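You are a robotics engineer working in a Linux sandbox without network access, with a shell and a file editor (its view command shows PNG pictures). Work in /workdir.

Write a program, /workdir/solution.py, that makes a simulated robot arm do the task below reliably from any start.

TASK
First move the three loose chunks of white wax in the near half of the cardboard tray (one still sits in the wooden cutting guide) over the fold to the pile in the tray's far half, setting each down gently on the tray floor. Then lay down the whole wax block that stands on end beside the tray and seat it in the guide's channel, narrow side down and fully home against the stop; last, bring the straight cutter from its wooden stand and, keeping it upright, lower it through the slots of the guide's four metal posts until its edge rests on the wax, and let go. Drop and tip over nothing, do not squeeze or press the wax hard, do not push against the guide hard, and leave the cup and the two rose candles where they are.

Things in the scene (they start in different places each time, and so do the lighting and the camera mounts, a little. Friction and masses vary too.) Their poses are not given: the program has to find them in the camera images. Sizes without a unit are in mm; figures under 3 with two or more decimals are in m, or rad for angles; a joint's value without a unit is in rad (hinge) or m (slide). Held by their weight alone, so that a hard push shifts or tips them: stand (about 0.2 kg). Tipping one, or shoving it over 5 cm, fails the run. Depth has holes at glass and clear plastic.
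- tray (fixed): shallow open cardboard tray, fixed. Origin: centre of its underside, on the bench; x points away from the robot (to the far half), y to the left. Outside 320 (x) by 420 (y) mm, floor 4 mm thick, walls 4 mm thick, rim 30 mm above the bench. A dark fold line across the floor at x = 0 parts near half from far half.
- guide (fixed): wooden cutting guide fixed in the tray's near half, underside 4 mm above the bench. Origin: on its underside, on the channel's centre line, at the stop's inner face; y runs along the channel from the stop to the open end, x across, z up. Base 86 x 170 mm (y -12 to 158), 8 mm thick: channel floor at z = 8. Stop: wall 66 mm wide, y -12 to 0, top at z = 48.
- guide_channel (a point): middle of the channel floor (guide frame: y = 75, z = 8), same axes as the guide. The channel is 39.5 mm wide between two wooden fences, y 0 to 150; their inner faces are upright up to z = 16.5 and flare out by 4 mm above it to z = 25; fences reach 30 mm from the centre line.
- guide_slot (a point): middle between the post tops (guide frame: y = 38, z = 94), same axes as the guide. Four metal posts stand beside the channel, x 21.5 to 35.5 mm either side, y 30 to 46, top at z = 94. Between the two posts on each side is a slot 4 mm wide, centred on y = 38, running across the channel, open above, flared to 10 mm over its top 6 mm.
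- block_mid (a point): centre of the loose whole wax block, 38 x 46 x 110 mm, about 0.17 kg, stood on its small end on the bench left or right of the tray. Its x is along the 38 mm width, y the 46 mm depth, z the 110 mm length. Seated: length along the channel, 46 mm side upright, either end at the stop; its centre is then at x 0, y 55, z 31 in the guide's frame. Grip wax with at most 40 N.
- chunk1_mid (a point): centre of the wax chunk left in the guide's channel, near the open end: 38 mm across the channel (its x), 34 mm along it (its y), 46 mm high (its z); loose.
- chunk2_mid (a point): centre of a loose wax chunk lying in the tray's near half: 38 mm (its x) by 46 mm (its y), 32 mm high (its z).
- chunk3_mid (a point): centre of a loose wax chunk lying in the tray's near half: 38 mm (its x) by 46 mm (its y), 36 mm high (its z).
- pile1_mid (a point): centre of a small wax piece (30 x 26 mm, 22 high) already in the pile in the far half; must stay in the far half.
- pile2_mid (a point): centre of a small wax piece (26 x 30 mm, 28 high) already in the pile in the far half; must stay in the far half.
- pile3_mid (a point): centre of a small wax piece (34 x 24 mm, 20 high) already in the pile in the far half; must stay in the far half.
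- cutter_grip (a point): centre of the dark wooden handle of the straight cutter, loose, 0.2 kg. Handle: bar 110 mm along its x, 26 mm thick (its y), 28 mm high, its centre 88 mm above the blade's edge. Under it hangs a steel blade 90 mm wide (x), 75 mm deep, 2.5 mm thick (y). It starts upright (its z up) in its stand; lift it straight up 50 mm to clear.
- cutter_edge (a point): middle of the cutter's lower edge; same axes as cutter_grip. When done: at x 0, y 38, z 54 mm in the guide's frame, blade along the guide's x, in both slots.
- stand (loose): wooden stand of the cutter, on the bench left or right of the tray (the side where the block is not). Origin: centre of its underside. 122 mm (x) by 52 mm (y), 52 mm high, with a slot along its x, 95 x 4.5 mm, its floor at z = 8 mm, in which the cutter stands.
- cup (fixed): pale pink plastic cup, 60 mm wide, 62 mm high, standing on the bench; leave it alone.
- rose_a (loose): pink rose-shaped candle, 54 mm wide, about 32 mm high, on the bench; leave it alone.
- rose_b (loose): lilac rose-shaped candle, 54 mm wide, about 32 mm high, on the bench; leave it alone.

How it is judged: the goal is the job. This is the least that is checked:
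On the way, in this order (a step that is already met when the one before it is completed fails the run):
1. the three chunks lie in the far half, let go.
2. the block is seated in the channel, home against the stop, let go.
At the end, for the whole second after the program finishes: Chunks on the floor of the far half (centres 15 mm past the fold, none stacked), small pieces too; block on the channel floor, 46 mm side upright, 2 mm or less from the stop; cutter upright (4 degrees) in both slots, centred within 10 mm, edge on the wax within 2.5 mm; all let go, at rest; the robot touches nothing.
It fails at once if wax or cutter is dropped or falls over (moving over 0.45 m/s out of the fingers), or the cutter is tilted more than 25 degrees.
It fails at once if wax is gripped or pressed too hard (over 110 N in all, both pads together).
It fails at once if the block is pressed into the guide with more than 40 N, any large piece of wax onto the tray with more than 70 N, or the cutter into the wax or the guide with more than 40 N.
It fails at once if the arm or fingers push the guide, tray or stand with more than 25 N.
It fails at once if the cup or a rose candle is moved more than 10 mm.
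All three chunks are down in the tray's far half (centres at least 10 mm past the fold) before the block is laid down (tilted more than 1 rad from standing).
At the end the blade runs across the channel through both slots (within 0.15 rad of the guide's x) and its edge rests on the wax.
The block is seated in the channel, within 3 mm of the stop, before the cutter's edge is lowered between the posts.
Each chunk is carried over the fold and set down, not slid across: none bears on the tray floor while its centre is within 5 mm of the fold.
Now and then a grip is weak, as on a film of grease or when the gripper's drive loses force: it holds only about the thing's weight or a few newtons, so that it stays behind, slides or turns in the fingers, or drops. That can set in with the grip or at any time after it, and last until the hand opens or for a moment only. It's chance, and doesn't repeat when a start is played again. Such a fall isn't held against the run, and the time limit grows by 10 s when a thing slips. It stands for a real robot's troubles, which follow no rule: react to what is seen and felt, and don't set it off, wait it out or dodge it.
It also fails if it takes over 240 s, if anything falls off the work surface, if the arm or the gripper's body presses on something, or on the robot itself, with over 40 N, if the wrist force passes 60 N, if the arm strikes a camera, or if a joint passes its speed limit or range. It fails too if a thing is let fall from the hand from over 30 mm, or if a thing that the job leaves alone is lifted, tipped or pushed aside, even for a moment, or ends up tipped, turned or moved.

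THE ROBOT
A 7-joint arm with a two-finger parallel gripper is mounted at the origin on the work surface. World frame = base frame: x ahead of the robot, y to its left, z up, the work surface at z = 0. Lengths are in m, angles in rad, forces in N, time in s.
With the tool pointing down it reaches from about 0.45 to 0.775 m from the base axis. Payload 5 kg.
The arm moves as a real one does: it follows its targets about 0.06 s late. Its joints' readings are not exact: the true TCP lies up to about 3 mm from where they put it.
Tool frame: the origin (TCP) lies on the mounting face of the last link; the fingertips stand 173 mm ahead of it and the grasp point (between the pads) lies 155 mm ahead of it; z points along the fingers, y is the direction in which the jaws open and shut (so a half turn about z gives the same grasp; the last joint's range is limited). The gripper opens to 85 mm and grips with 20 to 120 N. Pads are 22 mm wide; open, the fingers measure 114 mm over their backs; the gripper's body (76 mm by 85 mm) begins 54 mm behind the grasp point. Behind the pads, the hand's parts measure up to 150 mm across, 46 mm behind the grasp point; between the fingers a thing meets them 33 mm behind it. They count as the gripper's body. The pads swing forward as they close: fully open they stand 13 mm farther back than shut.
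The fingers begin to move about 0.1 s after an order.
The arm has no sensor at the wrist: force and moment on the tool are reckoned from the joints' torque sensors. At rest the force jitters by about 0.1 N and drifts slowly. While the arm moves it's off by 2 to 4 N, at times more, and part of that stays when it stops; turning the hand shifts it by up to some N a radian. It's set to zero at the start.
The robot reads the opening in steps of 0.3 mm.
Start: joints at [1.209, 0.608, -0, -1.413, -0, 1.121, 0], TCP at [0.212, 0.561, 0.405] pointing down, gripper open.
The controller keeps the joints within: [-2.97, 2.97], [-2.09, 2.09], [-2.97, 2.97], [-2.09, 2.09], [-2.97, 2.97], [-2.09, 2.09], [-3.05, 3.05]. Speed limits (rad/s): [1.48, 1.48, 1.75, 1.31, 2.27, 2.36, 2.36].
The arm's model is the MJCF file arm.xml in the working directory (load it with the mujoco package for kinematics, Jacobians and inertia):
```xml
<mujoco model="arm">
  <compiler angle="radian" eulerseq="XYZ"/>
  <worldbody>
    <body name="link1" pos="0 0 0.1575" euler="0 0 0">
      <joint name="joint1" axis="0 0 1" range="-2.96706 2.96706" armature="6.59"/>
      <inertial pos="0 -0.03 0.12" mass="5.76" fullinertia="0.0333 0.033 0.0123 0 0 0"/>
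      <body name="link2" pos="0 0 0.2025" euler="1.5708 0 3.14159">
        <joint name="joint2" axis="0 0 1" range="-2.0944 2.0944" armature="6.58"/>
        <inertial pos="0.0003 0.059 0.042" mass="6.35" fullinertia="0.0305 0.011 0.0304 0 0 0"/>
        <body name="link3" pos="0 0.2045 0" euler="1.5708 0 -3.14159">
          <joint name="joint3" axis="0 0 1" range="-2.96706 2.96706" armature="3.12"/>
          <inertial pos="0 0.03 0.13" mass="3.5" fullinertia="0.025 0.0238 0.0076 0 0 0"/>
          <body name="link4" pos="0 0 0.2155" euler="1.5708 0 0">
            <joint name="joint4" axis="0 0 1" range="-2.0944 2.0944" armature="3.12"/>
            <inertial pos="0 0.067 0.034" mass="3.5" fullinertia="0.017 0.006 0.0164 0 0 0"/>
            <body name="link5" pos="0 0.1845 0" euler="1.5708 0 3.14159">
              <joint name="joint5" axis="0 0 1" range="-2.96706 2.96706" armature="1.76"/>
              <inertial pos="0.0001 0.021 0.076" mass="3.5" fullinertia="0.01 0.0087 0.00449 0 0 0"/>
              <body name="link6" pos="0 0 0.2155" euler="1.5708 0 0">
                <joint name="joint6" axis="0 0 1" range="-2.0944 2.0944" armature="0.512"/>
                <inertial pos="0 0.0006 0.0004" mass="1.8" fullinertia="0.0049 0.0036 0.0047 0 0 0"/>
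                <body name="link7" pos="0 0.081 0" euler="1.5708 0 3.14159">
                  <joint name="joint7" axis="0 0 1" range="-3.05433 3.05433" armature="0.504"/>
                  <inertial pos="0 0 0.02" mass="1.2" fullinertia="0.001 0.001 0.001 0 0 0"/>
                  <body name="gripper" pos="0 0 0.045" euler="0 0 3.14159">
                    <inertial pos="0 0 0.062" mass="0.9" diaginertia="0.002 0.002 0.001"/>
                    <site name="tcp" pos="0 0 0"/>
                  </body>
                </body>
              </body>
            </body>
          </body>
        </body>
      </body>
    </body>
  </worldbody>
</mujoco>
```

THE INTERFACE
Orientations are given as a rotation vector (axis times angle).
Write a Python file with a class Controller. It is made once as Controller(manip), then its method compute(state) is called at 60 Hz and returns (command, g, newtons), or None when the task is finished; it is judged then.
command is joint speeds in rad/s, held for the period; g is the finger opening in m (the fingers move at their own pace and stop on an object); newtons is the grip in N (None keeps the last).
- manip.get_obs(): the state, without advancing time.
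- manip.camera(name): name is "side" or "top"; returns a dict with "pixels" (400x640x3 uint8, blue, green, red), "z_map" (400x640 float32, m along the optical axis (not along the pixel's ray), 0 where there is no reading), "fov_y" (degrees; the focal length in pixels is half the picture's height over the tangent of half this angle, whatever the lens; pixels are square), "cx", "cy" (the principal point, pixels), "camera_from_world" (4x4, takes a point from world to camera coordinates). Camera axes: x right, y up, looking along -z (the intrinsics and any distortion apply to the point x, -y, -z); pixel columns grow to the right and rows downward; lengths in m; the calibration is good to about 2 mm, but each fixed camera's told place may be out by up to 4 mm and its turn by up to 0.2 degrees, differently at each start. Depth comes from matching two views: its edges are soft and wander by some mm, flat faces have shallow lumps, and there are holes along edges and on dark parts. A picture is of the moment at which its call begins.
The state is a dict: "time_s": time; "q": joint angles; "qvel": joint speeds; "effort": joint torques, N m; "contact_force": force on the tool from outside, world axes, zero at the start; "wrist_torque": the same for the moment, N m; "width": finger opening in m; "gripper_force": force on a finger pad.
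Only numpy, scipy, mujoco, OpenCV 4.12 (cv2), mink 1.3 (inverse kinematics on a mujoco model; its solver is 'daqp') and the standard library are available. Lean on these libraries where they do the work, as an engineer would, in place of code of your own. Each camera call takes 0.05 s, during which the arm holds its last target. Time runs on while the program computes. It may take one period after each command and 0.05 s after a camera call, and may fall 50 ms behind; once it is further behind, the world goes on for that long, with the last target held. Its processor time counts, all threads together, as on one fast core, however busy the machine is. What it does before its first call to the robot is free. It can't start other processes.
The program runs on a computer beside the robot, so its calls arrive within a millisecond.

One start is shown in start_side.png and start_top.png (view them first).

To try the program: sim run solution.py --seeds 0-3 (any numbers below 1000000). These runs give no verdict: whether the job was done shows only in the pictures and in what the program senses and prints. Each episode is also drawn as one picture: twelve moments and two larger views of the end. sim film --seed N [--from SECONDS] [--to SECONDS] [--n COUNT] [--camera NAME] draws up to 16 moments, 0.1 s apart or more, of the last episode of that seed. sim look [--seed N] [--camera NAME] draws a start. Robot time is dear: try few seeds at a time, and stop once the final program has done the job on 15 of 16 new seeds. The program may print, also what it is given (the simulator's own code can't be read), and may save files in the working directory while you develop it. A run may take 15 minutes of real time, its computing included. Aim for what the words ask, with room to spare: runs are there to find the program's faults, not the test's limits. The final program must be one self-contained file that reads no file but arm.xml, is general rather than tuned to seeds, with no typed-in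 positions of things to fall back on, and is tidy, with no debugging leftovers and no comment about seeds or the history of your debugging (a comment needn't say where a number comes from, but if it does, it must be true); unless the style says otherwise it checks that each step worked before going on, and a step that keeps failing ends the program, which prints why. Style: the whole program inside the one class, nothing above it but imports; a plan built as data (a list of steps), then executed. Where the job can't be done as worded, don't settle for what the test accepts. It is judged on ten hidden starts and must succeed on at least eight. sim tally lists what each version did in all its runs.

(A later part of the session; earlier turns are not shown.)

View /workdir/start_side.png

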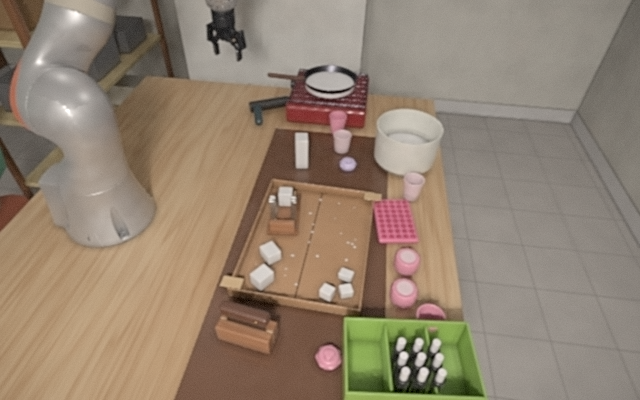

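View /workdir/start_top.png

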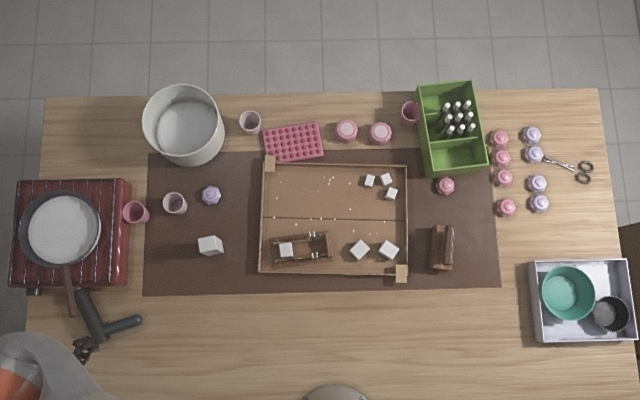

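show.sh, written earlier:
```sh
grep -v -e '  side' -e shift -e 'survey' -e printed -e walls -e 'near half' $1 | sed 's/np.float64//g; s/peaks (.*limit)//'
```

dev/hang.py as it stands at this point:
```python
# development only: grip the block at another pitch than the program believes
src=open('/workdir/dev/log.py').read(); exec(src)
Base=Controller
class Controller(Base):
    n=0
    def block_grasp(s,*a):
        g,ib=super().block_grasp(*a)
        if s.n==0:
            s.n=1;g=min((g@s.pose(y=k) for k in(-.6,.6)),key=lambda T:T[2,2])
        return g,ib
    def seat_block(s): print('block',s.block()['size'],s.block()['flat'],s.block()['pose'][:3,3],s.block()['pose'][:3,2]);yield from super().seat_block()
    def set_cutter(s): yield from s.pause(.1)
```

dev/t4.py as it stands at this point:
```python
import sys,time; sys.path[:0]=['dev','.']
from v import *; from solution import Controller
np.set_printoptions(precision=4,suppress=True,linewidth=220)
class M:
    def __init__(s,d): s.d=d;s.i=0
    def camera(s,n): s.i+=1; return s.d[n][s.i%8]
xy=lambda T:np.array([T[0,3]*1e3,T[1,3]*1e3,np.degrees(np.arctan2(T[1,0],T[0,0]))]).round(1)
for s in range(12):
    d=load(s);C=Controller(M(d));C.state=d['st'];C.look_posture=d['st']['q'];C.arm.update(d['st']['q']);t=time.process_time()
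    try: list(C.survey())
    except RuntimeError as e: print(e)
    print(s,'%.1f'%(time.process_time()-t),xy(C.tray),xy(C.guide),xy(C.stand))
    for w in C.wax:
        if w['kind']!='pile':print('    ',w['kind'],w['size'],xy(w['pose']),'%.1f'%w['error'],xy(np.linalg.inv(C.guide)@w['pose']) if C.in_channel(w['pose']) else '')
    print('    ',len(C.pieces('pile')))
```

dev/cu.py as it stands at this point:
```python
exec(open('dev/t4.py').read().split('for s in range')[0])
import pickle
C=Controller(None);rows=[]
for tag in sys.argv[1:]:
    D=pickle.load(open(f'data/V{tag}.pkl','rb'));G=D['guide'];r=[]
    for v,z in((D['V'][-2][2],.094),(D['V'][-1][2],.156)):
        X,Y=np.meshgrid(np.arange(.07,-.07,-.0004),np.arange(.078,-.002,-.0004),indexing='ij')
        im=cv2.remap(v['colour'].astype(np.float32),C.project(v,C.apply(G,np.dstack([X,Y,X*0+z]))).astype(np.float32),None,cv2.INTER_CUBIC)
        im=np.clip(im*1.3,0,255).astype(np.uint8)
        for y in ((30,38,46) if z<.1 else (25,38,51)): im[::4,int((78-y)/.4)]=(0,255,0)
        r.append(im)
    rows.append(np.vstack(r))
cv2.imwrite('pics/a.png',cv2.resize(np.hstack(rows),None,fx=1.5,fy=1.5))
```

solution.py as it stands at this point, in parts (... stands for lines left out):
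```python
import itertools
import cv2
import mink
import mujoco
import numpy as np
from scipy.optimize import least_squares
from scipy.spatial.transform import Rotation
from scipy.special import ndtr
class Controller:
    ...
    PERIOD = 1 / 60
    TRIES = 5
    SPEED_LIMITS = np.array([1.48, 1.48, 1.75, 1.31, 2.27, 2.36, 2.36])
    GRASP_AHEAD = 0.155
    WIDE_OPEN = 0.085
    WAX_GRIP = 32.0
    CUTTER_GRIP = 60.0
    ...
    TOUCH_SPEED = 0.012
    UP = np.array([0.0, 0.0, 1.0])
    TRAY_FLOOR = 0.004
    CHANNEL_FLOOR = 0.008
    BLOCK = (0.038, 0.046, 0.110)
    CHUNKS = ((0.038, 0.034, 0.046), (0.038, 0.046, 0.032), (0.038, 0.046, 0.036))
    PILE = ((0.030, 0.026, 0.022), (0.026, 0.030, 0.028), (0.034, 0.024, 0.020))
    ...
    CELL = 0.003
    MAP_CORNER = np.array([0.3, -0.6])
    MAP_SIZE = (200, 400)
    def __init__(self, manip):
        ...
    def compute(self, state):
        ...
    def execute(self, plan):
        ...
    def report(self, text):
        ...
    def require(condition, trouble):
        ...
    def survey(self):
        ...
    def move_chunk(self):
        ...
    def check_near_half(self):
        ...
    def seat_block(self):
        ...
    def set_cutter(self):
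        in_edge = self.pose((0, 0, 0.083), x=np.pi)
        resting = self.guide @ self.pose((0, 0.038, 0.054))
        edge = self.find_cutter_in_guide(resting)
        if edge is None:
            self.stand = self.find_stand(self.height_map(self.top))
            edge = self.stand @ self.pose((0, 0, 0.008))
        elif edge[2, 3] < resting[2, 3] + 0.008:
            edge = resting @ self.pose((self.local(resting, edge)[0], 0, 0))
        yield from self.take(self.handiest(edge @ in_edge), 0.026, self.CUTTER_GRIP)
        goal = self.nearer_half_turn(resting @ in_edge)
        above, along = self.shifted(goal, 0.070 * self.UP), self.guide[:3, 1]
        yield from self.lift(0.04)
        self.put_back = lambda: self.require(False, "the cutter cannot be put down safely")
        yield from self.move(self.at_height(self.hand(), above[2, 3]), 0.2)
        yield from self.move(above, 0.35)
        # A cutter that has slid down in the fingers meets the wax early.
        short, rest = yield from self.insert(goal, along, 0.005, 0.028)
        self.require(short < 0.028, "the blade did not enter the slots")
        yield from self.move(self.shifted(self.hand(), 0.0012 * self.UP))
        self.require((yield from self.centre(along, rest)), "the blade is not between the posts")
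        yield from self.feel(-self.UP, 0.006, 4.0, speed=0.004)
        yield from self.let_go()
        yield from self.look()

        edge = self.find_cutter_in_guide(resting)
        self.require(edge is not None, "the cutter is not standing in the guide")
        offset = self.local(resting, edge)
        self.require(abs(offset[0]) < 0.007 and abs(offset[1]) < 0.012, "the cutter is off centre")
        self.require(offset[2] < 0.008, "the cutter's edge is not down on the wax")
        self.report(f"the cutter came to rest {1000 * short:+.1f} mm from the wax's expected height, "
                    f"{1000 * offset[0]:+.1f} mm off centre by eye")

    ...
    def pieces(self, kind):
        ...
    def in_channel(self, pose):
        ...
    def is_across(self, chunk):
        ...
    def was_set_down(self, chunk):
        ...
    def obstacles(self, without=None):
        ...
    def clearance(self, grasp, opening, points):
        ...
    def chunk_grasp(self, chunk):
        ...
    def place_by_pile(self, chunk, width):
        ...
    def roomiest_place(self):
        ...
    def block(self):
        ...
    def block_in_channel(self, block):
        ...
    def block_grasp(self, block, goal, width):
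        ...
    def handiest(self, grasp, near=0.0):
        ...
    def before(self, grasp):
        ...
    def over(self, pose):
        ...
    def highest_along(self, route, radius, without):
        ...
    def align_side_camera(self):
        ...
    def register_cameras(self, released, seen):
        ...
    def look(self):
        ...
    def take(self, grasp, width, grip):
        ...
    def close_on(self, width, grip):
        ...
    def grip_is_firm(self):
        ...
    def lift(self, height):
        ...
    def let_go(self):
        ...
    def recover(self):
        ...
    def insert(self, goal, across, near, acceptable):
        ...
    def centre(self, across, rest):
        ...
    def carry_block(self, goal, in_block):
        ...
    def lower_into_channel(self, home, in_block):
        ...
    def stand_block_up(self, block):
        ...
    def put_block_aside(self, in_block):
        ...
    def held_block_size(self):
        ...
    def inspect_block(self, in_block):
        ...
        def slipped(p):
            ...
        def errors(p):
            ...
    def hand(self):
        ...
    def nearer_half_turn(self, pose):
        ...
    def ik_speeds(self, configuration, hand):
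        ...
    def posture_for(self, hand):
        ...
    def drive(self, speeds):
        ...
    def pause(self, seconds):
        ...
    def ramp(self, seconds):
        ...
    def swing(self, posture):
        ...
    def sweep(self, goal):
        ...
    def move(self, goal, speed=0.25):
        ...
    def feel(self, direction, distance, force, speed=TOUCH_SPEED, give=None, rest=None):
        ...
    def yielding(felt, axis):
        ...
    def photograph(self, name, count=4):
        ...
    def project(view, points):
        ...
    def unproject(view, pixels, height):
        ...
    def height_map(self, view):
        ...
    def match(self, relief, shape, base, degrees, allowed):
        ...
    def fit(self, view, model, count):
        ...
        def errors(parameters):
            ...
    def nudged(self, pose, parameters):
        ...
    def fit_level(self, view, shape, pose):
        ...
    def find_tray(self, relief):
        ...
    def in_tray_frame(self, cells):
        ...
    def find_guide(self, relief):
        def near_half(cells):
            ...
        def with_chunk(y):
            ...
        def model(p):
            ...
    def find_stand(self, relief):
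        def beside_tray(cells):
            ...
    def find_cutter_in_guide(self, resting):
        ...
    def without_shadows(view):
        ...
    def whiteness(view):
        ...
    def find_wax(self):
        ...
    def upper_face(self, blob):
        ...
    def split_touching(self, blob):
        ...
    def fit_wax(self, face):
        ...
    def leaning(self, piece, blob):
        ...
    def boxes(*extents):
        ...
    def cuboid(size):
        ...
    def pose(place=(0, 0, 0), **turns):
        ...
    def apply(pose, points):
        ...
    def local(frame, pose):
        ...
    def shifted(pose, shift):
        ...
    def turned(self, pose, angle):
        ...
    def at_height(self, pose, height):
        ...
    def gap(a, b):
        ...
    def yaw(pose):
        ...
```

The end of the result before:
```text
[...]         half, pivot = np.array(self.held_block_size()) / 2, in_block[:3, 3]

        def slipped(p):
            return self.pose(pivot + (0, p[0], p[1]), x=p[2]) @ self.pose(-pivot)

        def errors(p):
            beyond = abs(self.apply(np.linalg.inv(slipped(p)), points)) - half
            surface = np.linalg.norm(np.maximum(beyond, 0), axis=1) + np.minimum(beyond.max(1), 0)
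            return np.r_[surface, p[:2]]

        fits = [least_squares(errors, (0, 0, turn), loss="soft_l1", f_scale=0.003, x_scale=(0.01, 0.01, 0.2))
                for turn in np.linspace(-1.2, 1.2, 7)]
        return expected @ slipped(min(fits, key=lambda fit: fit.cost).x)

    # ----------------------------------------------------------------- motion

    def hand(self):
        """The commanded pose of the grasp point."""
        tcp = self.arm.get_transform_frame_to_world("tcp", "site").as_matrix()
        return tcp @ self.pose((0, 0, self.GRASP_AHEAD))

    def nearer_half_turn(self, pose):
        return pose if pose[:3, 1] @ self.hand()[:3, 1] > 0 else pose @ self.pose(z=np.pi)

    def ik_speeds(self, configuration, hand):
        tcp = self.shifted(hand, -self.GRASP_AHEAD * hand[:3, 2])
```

```bash
cd /workdir; python - <<'E'
exec(open('dev/ed.py').read())
rep('''        self.require((yield from self.centre(along, rest)), "the blade is not between the posts")
''','''        between = yield from self.centre(along, rest)
        # Weak fingers give way before the posts can be felt.
        self.require(between or not self.grip_is_firm(), "the blade is not between the posts")
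''')
save()
E
sim run dev/hang.py --seeds 4 > dev/r3.txt; sh dev/show.sh dev/r3.txt; sim run solution.py --seeds 100-107 > dev/f1.txt; grep -v -e ': done' -e printed dev/f1.txt | sed 's/peaks (.*limit)//'
```

```text
seed 4: ran (115.94 s, 4.96 s of it while the program computed)
  : {'wrist_N': 13.16, 'joint_speed': 0.7}
    tag 683258
      19.0 s  move the first chunk: done
      38.0 s  move the second chunk: done
      55.2 s  move the third chunk: done
    block (0.046, 0.038, 0.11) True [0.5112 0.3243 0.055 ] [0. 0. 1.]
      64.7 s  seat the block: the block has slipped in the fingers
    block (0.046, 0.038, 0.11) True [ 0.5082 -0.1134  0.059 ] [0. 0. 1.]
     114.1 s  the block is on the stop by touch, +1.4 mm by eye
     114.1 s  seat the block: done
     114.6 s  set the cutter: done
     114.6 s  job finished
seed 4 drawn, picture: /workdir/pics/film_41_4.png
1 run
seed 100: ran (116.2 s, 5.92 s of it while the program computed)
  : {'wrist_N': 15.38, 'joint_speed': 0.71}
      90.7 s  the block is on the stop by touch, +0.1 mm by eye
     114.3 s  the cutter came to rest -0.1 mm from the wax's expected height, -3.9 mm off centre by eye
     114.3 s  job finished
seed 101: ran (120.42 s, 5.28 s of it while the program computed)
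  : {'wrist_N': 14.52, 'joint_speed': 0.7}
      27.7 s  the grip is weak; gripping again
      29.4 s  the grip is weak; gripping again
      88.5 s  the grip is weak; gripping again
      95.0 s  the block is on the stop by touch, +1.0 mm by eye
     118.2 s  the cutter came to rest -0.1 mm from the wax's expected height, -3.9 mm off centre by eye
     118.2 s  job finished
seed 102: ran (116.29 s, 5.14 s of it while the program computed)
  : {'wrist_N': 15.19, 'joint_speed': 0.7}
      45.2 s  the grip is weak; gripping again
      90.3 s  the block is on the stop by touch, -0.1 mm by eye
     114.3 s  the cutter came to rest +4.9 mm from the wax's expected height, -4.3 mm off centre by eye
     114.3 s  job finished
seed 103: ran (112.21 s, 5.72 s of it while the program computed)
  : {'wrist_N': 16.05, 'joint_speed': 0.7}
      84.6 s  the block is on the stop by touch, +0.4 mm by eye
     110.1 s  the cutter came to rest +0.0 mm from the wax's expected height, -3.2 mm off centre by eye
     110.1 s  job finished
seed 104: ran (109.92 s, 4.8 s of it while the program computed)
  : {'wrist_N': 12.2, 'joint_speed': 0.71}
      87.3 s  the block is on the stop by touch, +0.8 mm by eye
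     107.9 s  the cutter came to rest -0.2 mm from the wax's expected height, -3.1 mm off centre by eye
     107.9 s  job finished
seed 105: ran (115.75 s, 6.52 s of it while the program computed)
  : {'wrist_N': 16.83, 'joint_speed': 0.7}
      89.2 s  the block is on the stop by touch, +1.3 mm by eye
      97.0 s  the grip is weak; gripping again
     113.9 s  the cutter came to rest -0.2 mm from the wax's expected height, -2.1 mm off centre by eye
     113.9 s  job finished
seed 106: stopped at 75.41 s: the force at the wrist passed 60 N (75.41 s, 4.74 s of it while the program computed)
  : {'wrist_N': 62.69, 'joint_speed': 0.7}
      69.1 s  seat the block: the block has slipped in the fingers
seed 107: ran (123.69 s, 5.62 s of it while the program computed)
  : {'wrist_N': 16.53, 'joint_speed': 0.71}
      85.2 s  the grip is weak; gripping again
      90.3 s  the block is on the stop by touch, -1.3 mm by eye
      96.4 s  set the cutter: the grip went weak
     121.8 s  the cutter came to rest -3.0 mm from the wax's expected height, -2.2 mm off centre by eye
     121.8 s  job finished
seed 100 drawn, picture: /workdir/pics/film_49_100.png
seed 101 drawn, picture: /workdir/pics/film_49_101.png
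seed 102 drawn, picture: /workdir/pics/film_49_102.png
seed 103 drawn, picture: /workdir/pics/film_49_103.png
seed 104 drawn, picture: /workdir/pics/film_49_104.png
seed 105 drawn, picture: /workdir/pics/film_49_105.png
seed 106 drawn, picture: /workdir/pics/film_49_106.png
seed 107 drawn, picture: /workdir/pics/film_49_107.png
8 run
```

```bash
cd /workdir; sim film --seed 106 --from 63 --to 75.4 --n 16; sim film --seed 107 --from 93 --to 122 --n 16
```

```text
picture: /workdir/pics/part_1_106.png
picture: /workdir/pics/part_2_107.png
```

View /workdir/pics/part_1_106.png

View /workdir/pics/film_49_106.png

View /workdir/pics/film_49_107.png

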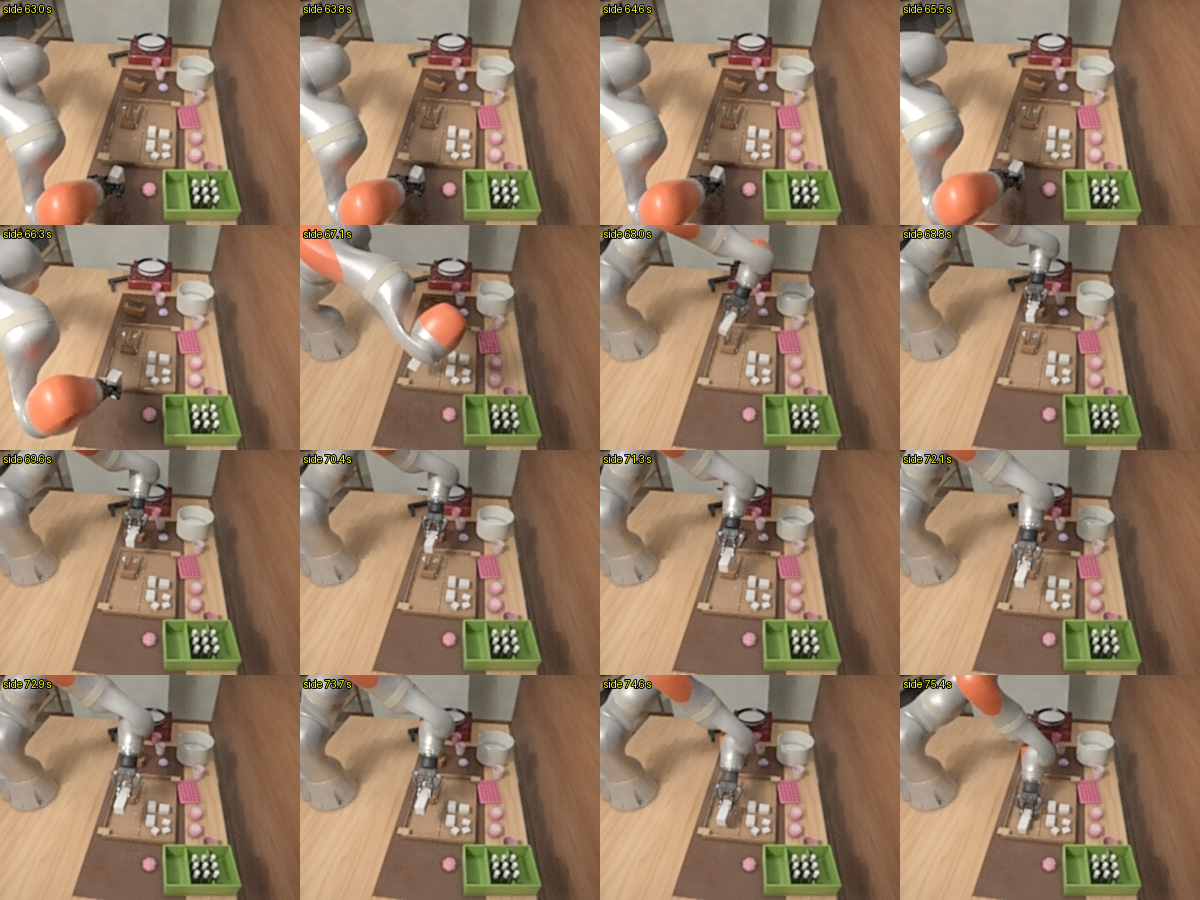

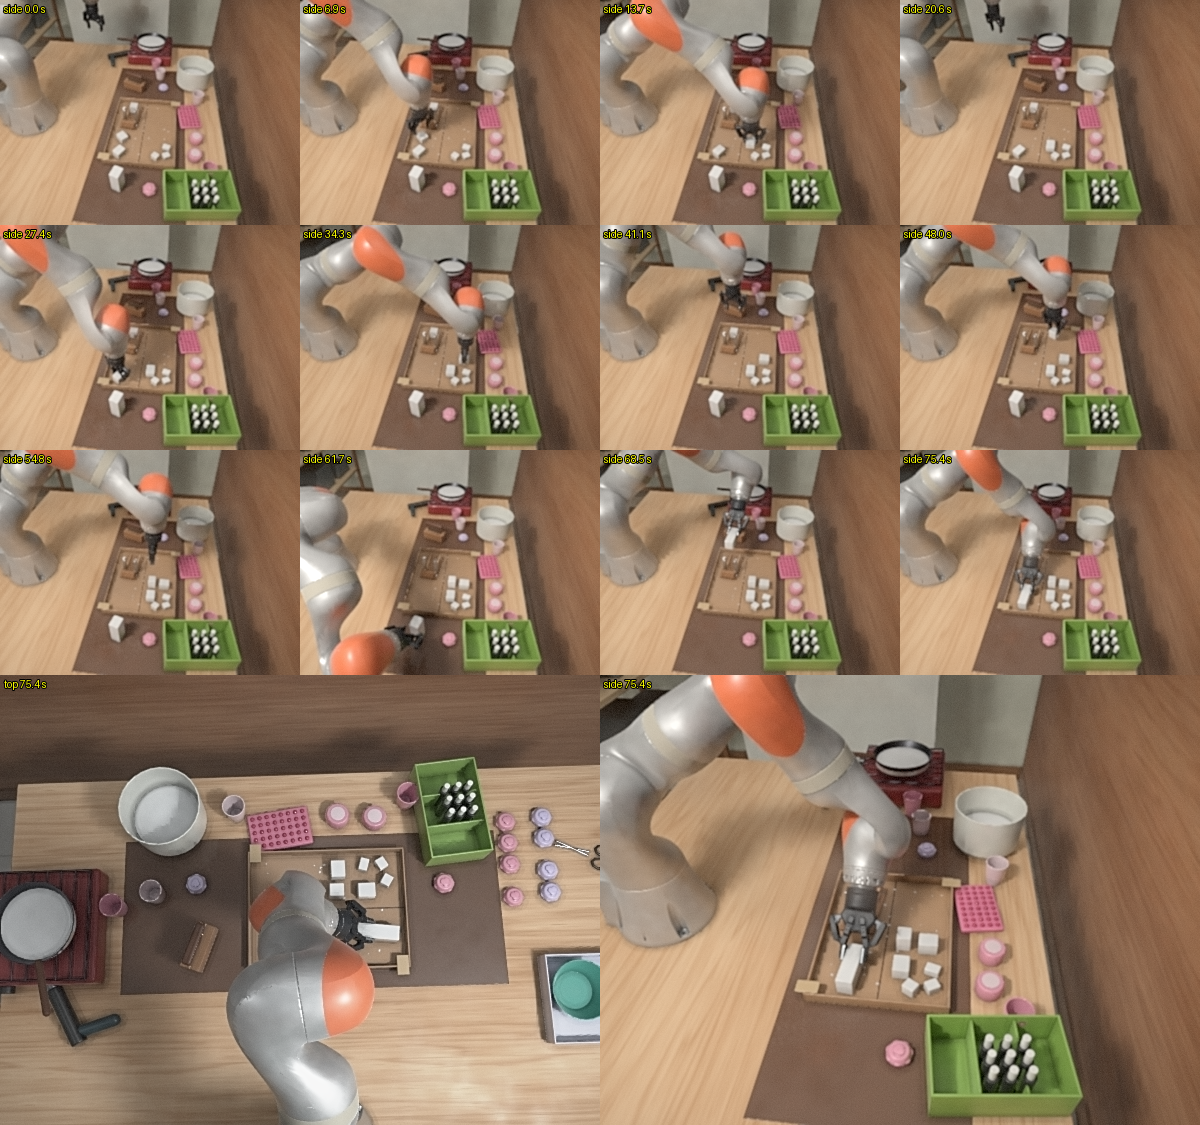

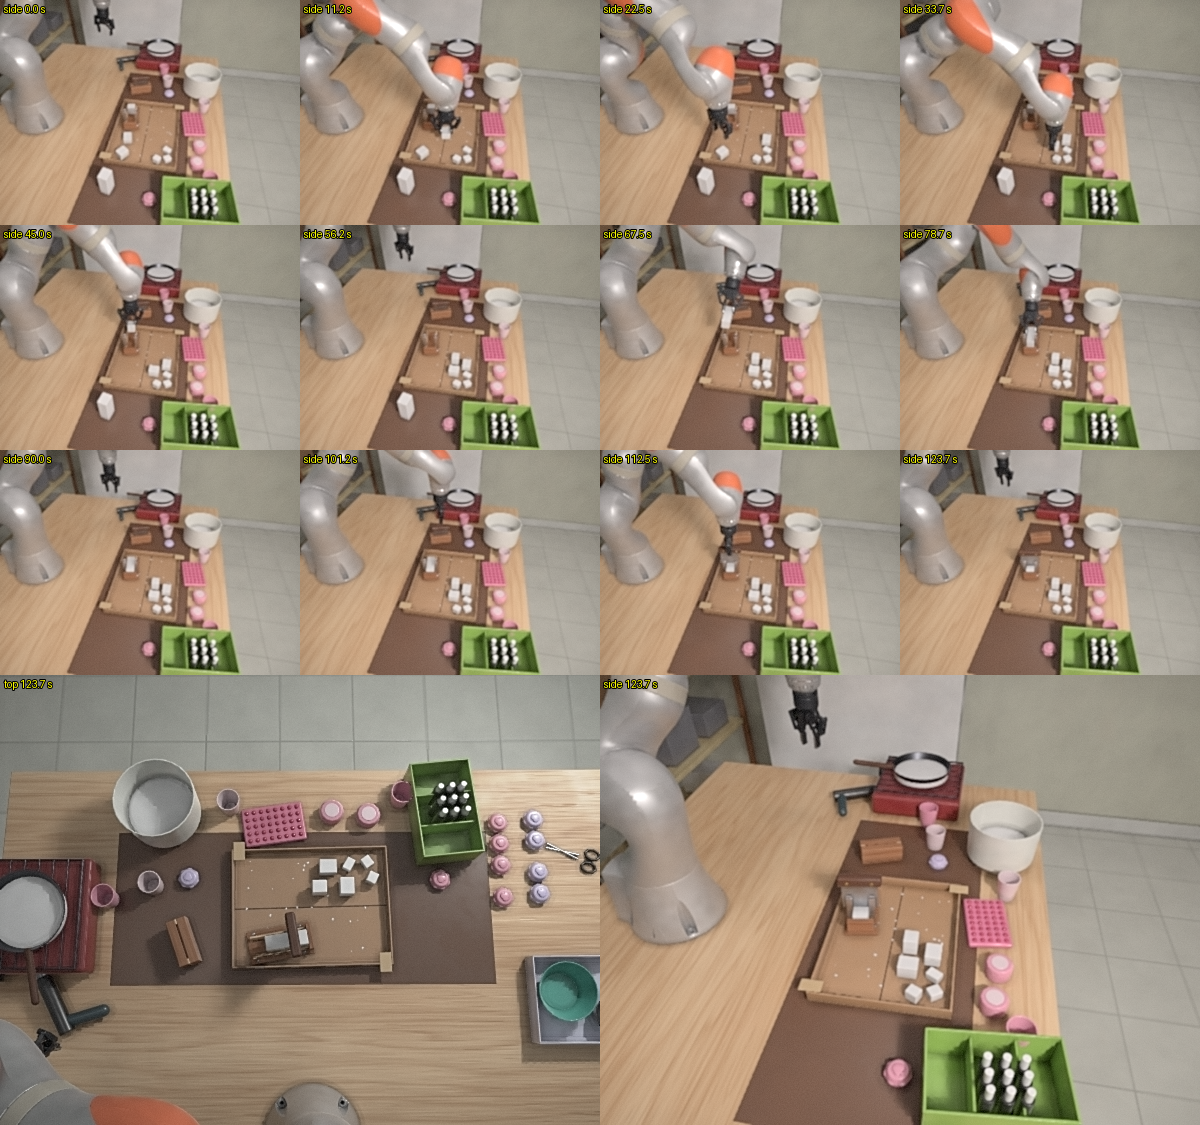

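```bash
cd /workdir; cat > dev/dbg.py <<'E'
src=open('/workdir/dev/log.py').read(); exec(src)
Base=Controller
class Controller(Base):
    def block_grasp(s,b,*a):
        g,ib=super().block_grasp(b,*a);print('grasp',b['pose'][:3,3],g[:3,2],ib[:3,2],s.posture_for(g));return g,ib
    def inspect_block(s,ib):
        r=yield from super().inspect_block(ib);e=s.hand()@np.linalg.inv(ib)
        print('in hand',s.local(e,r),np.degrees(np.arccos(min(1,abs(r[:3,2]@e[:3,2])))),s.camera_shift);raise KeyError
E
sim run dev/dbg.py --seeds 106 | grep -v '^      ' ; cat > dev/ih3.py <<'E'
exec(open('dev/t4.py').read().split('for s in range')[0])
import pickle,glob,os
C=Controller(None);D=pickle.load(open(max(glob.glob('data/V*'),key=os.path.getmtime),'rb'));r=[]
for t,n,v,h in D['V'][-2:]:
    v['colour']=v['colour'].astype(np.float32);u0=C.project(v,h[:3,3]).astype(int)-(50,50);w=np.s_[u0[1]:u0[1]+100,u0[0]:u0[0]+100]
    m=(cv2.erode(np.uint8(C.whiteness(v)),np.ones((5,5)))>0)&(v['height']>.06)
    a=v['colour'][w].astype(np.uint8);b=a.copy();b[m[w]]=(0,255,0)
    r.append(cv2.resize(np.hstack([a,b]),None,fx=5,fy=5,interpolation=cv2.INTER_NEAREST))
cv2.imwrite('pics/a.png',np.vstack(r))
E
python dev/ih3.py
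```

View /workdir/pics/a.png

```text
seed 106: ran (70.13 s, 3.96 s of it while the program computed)
  peaks (forces smoothed over 0.04 s; joint_speed as a share of its limit): {'wrist_N': 11.08, 'joint_speed': 0.7}
  printed:
    tag 300019
    grasp [ 0.5129 -0.3336  0.055 ] [ 0.2088  0.6756 -0.7071] [ 0.      0.7071 -0.7071] [-0.8778  1.1744 -0.0025 -1.0571  0.6415  1.4429  0.7282]
    in hand [ 0.     -0.0402  0.0081] 7.0388729982172356 {'top': array([-0.0004,  0.0008,  0.    ]), 'side': array([-0.005 ,  0.0032,  0.    ])}
    Traceback (most recent call last):
    KeyError
seed 106 drawn, picture: /workdir/pics/film_50_106.png
1 run
```

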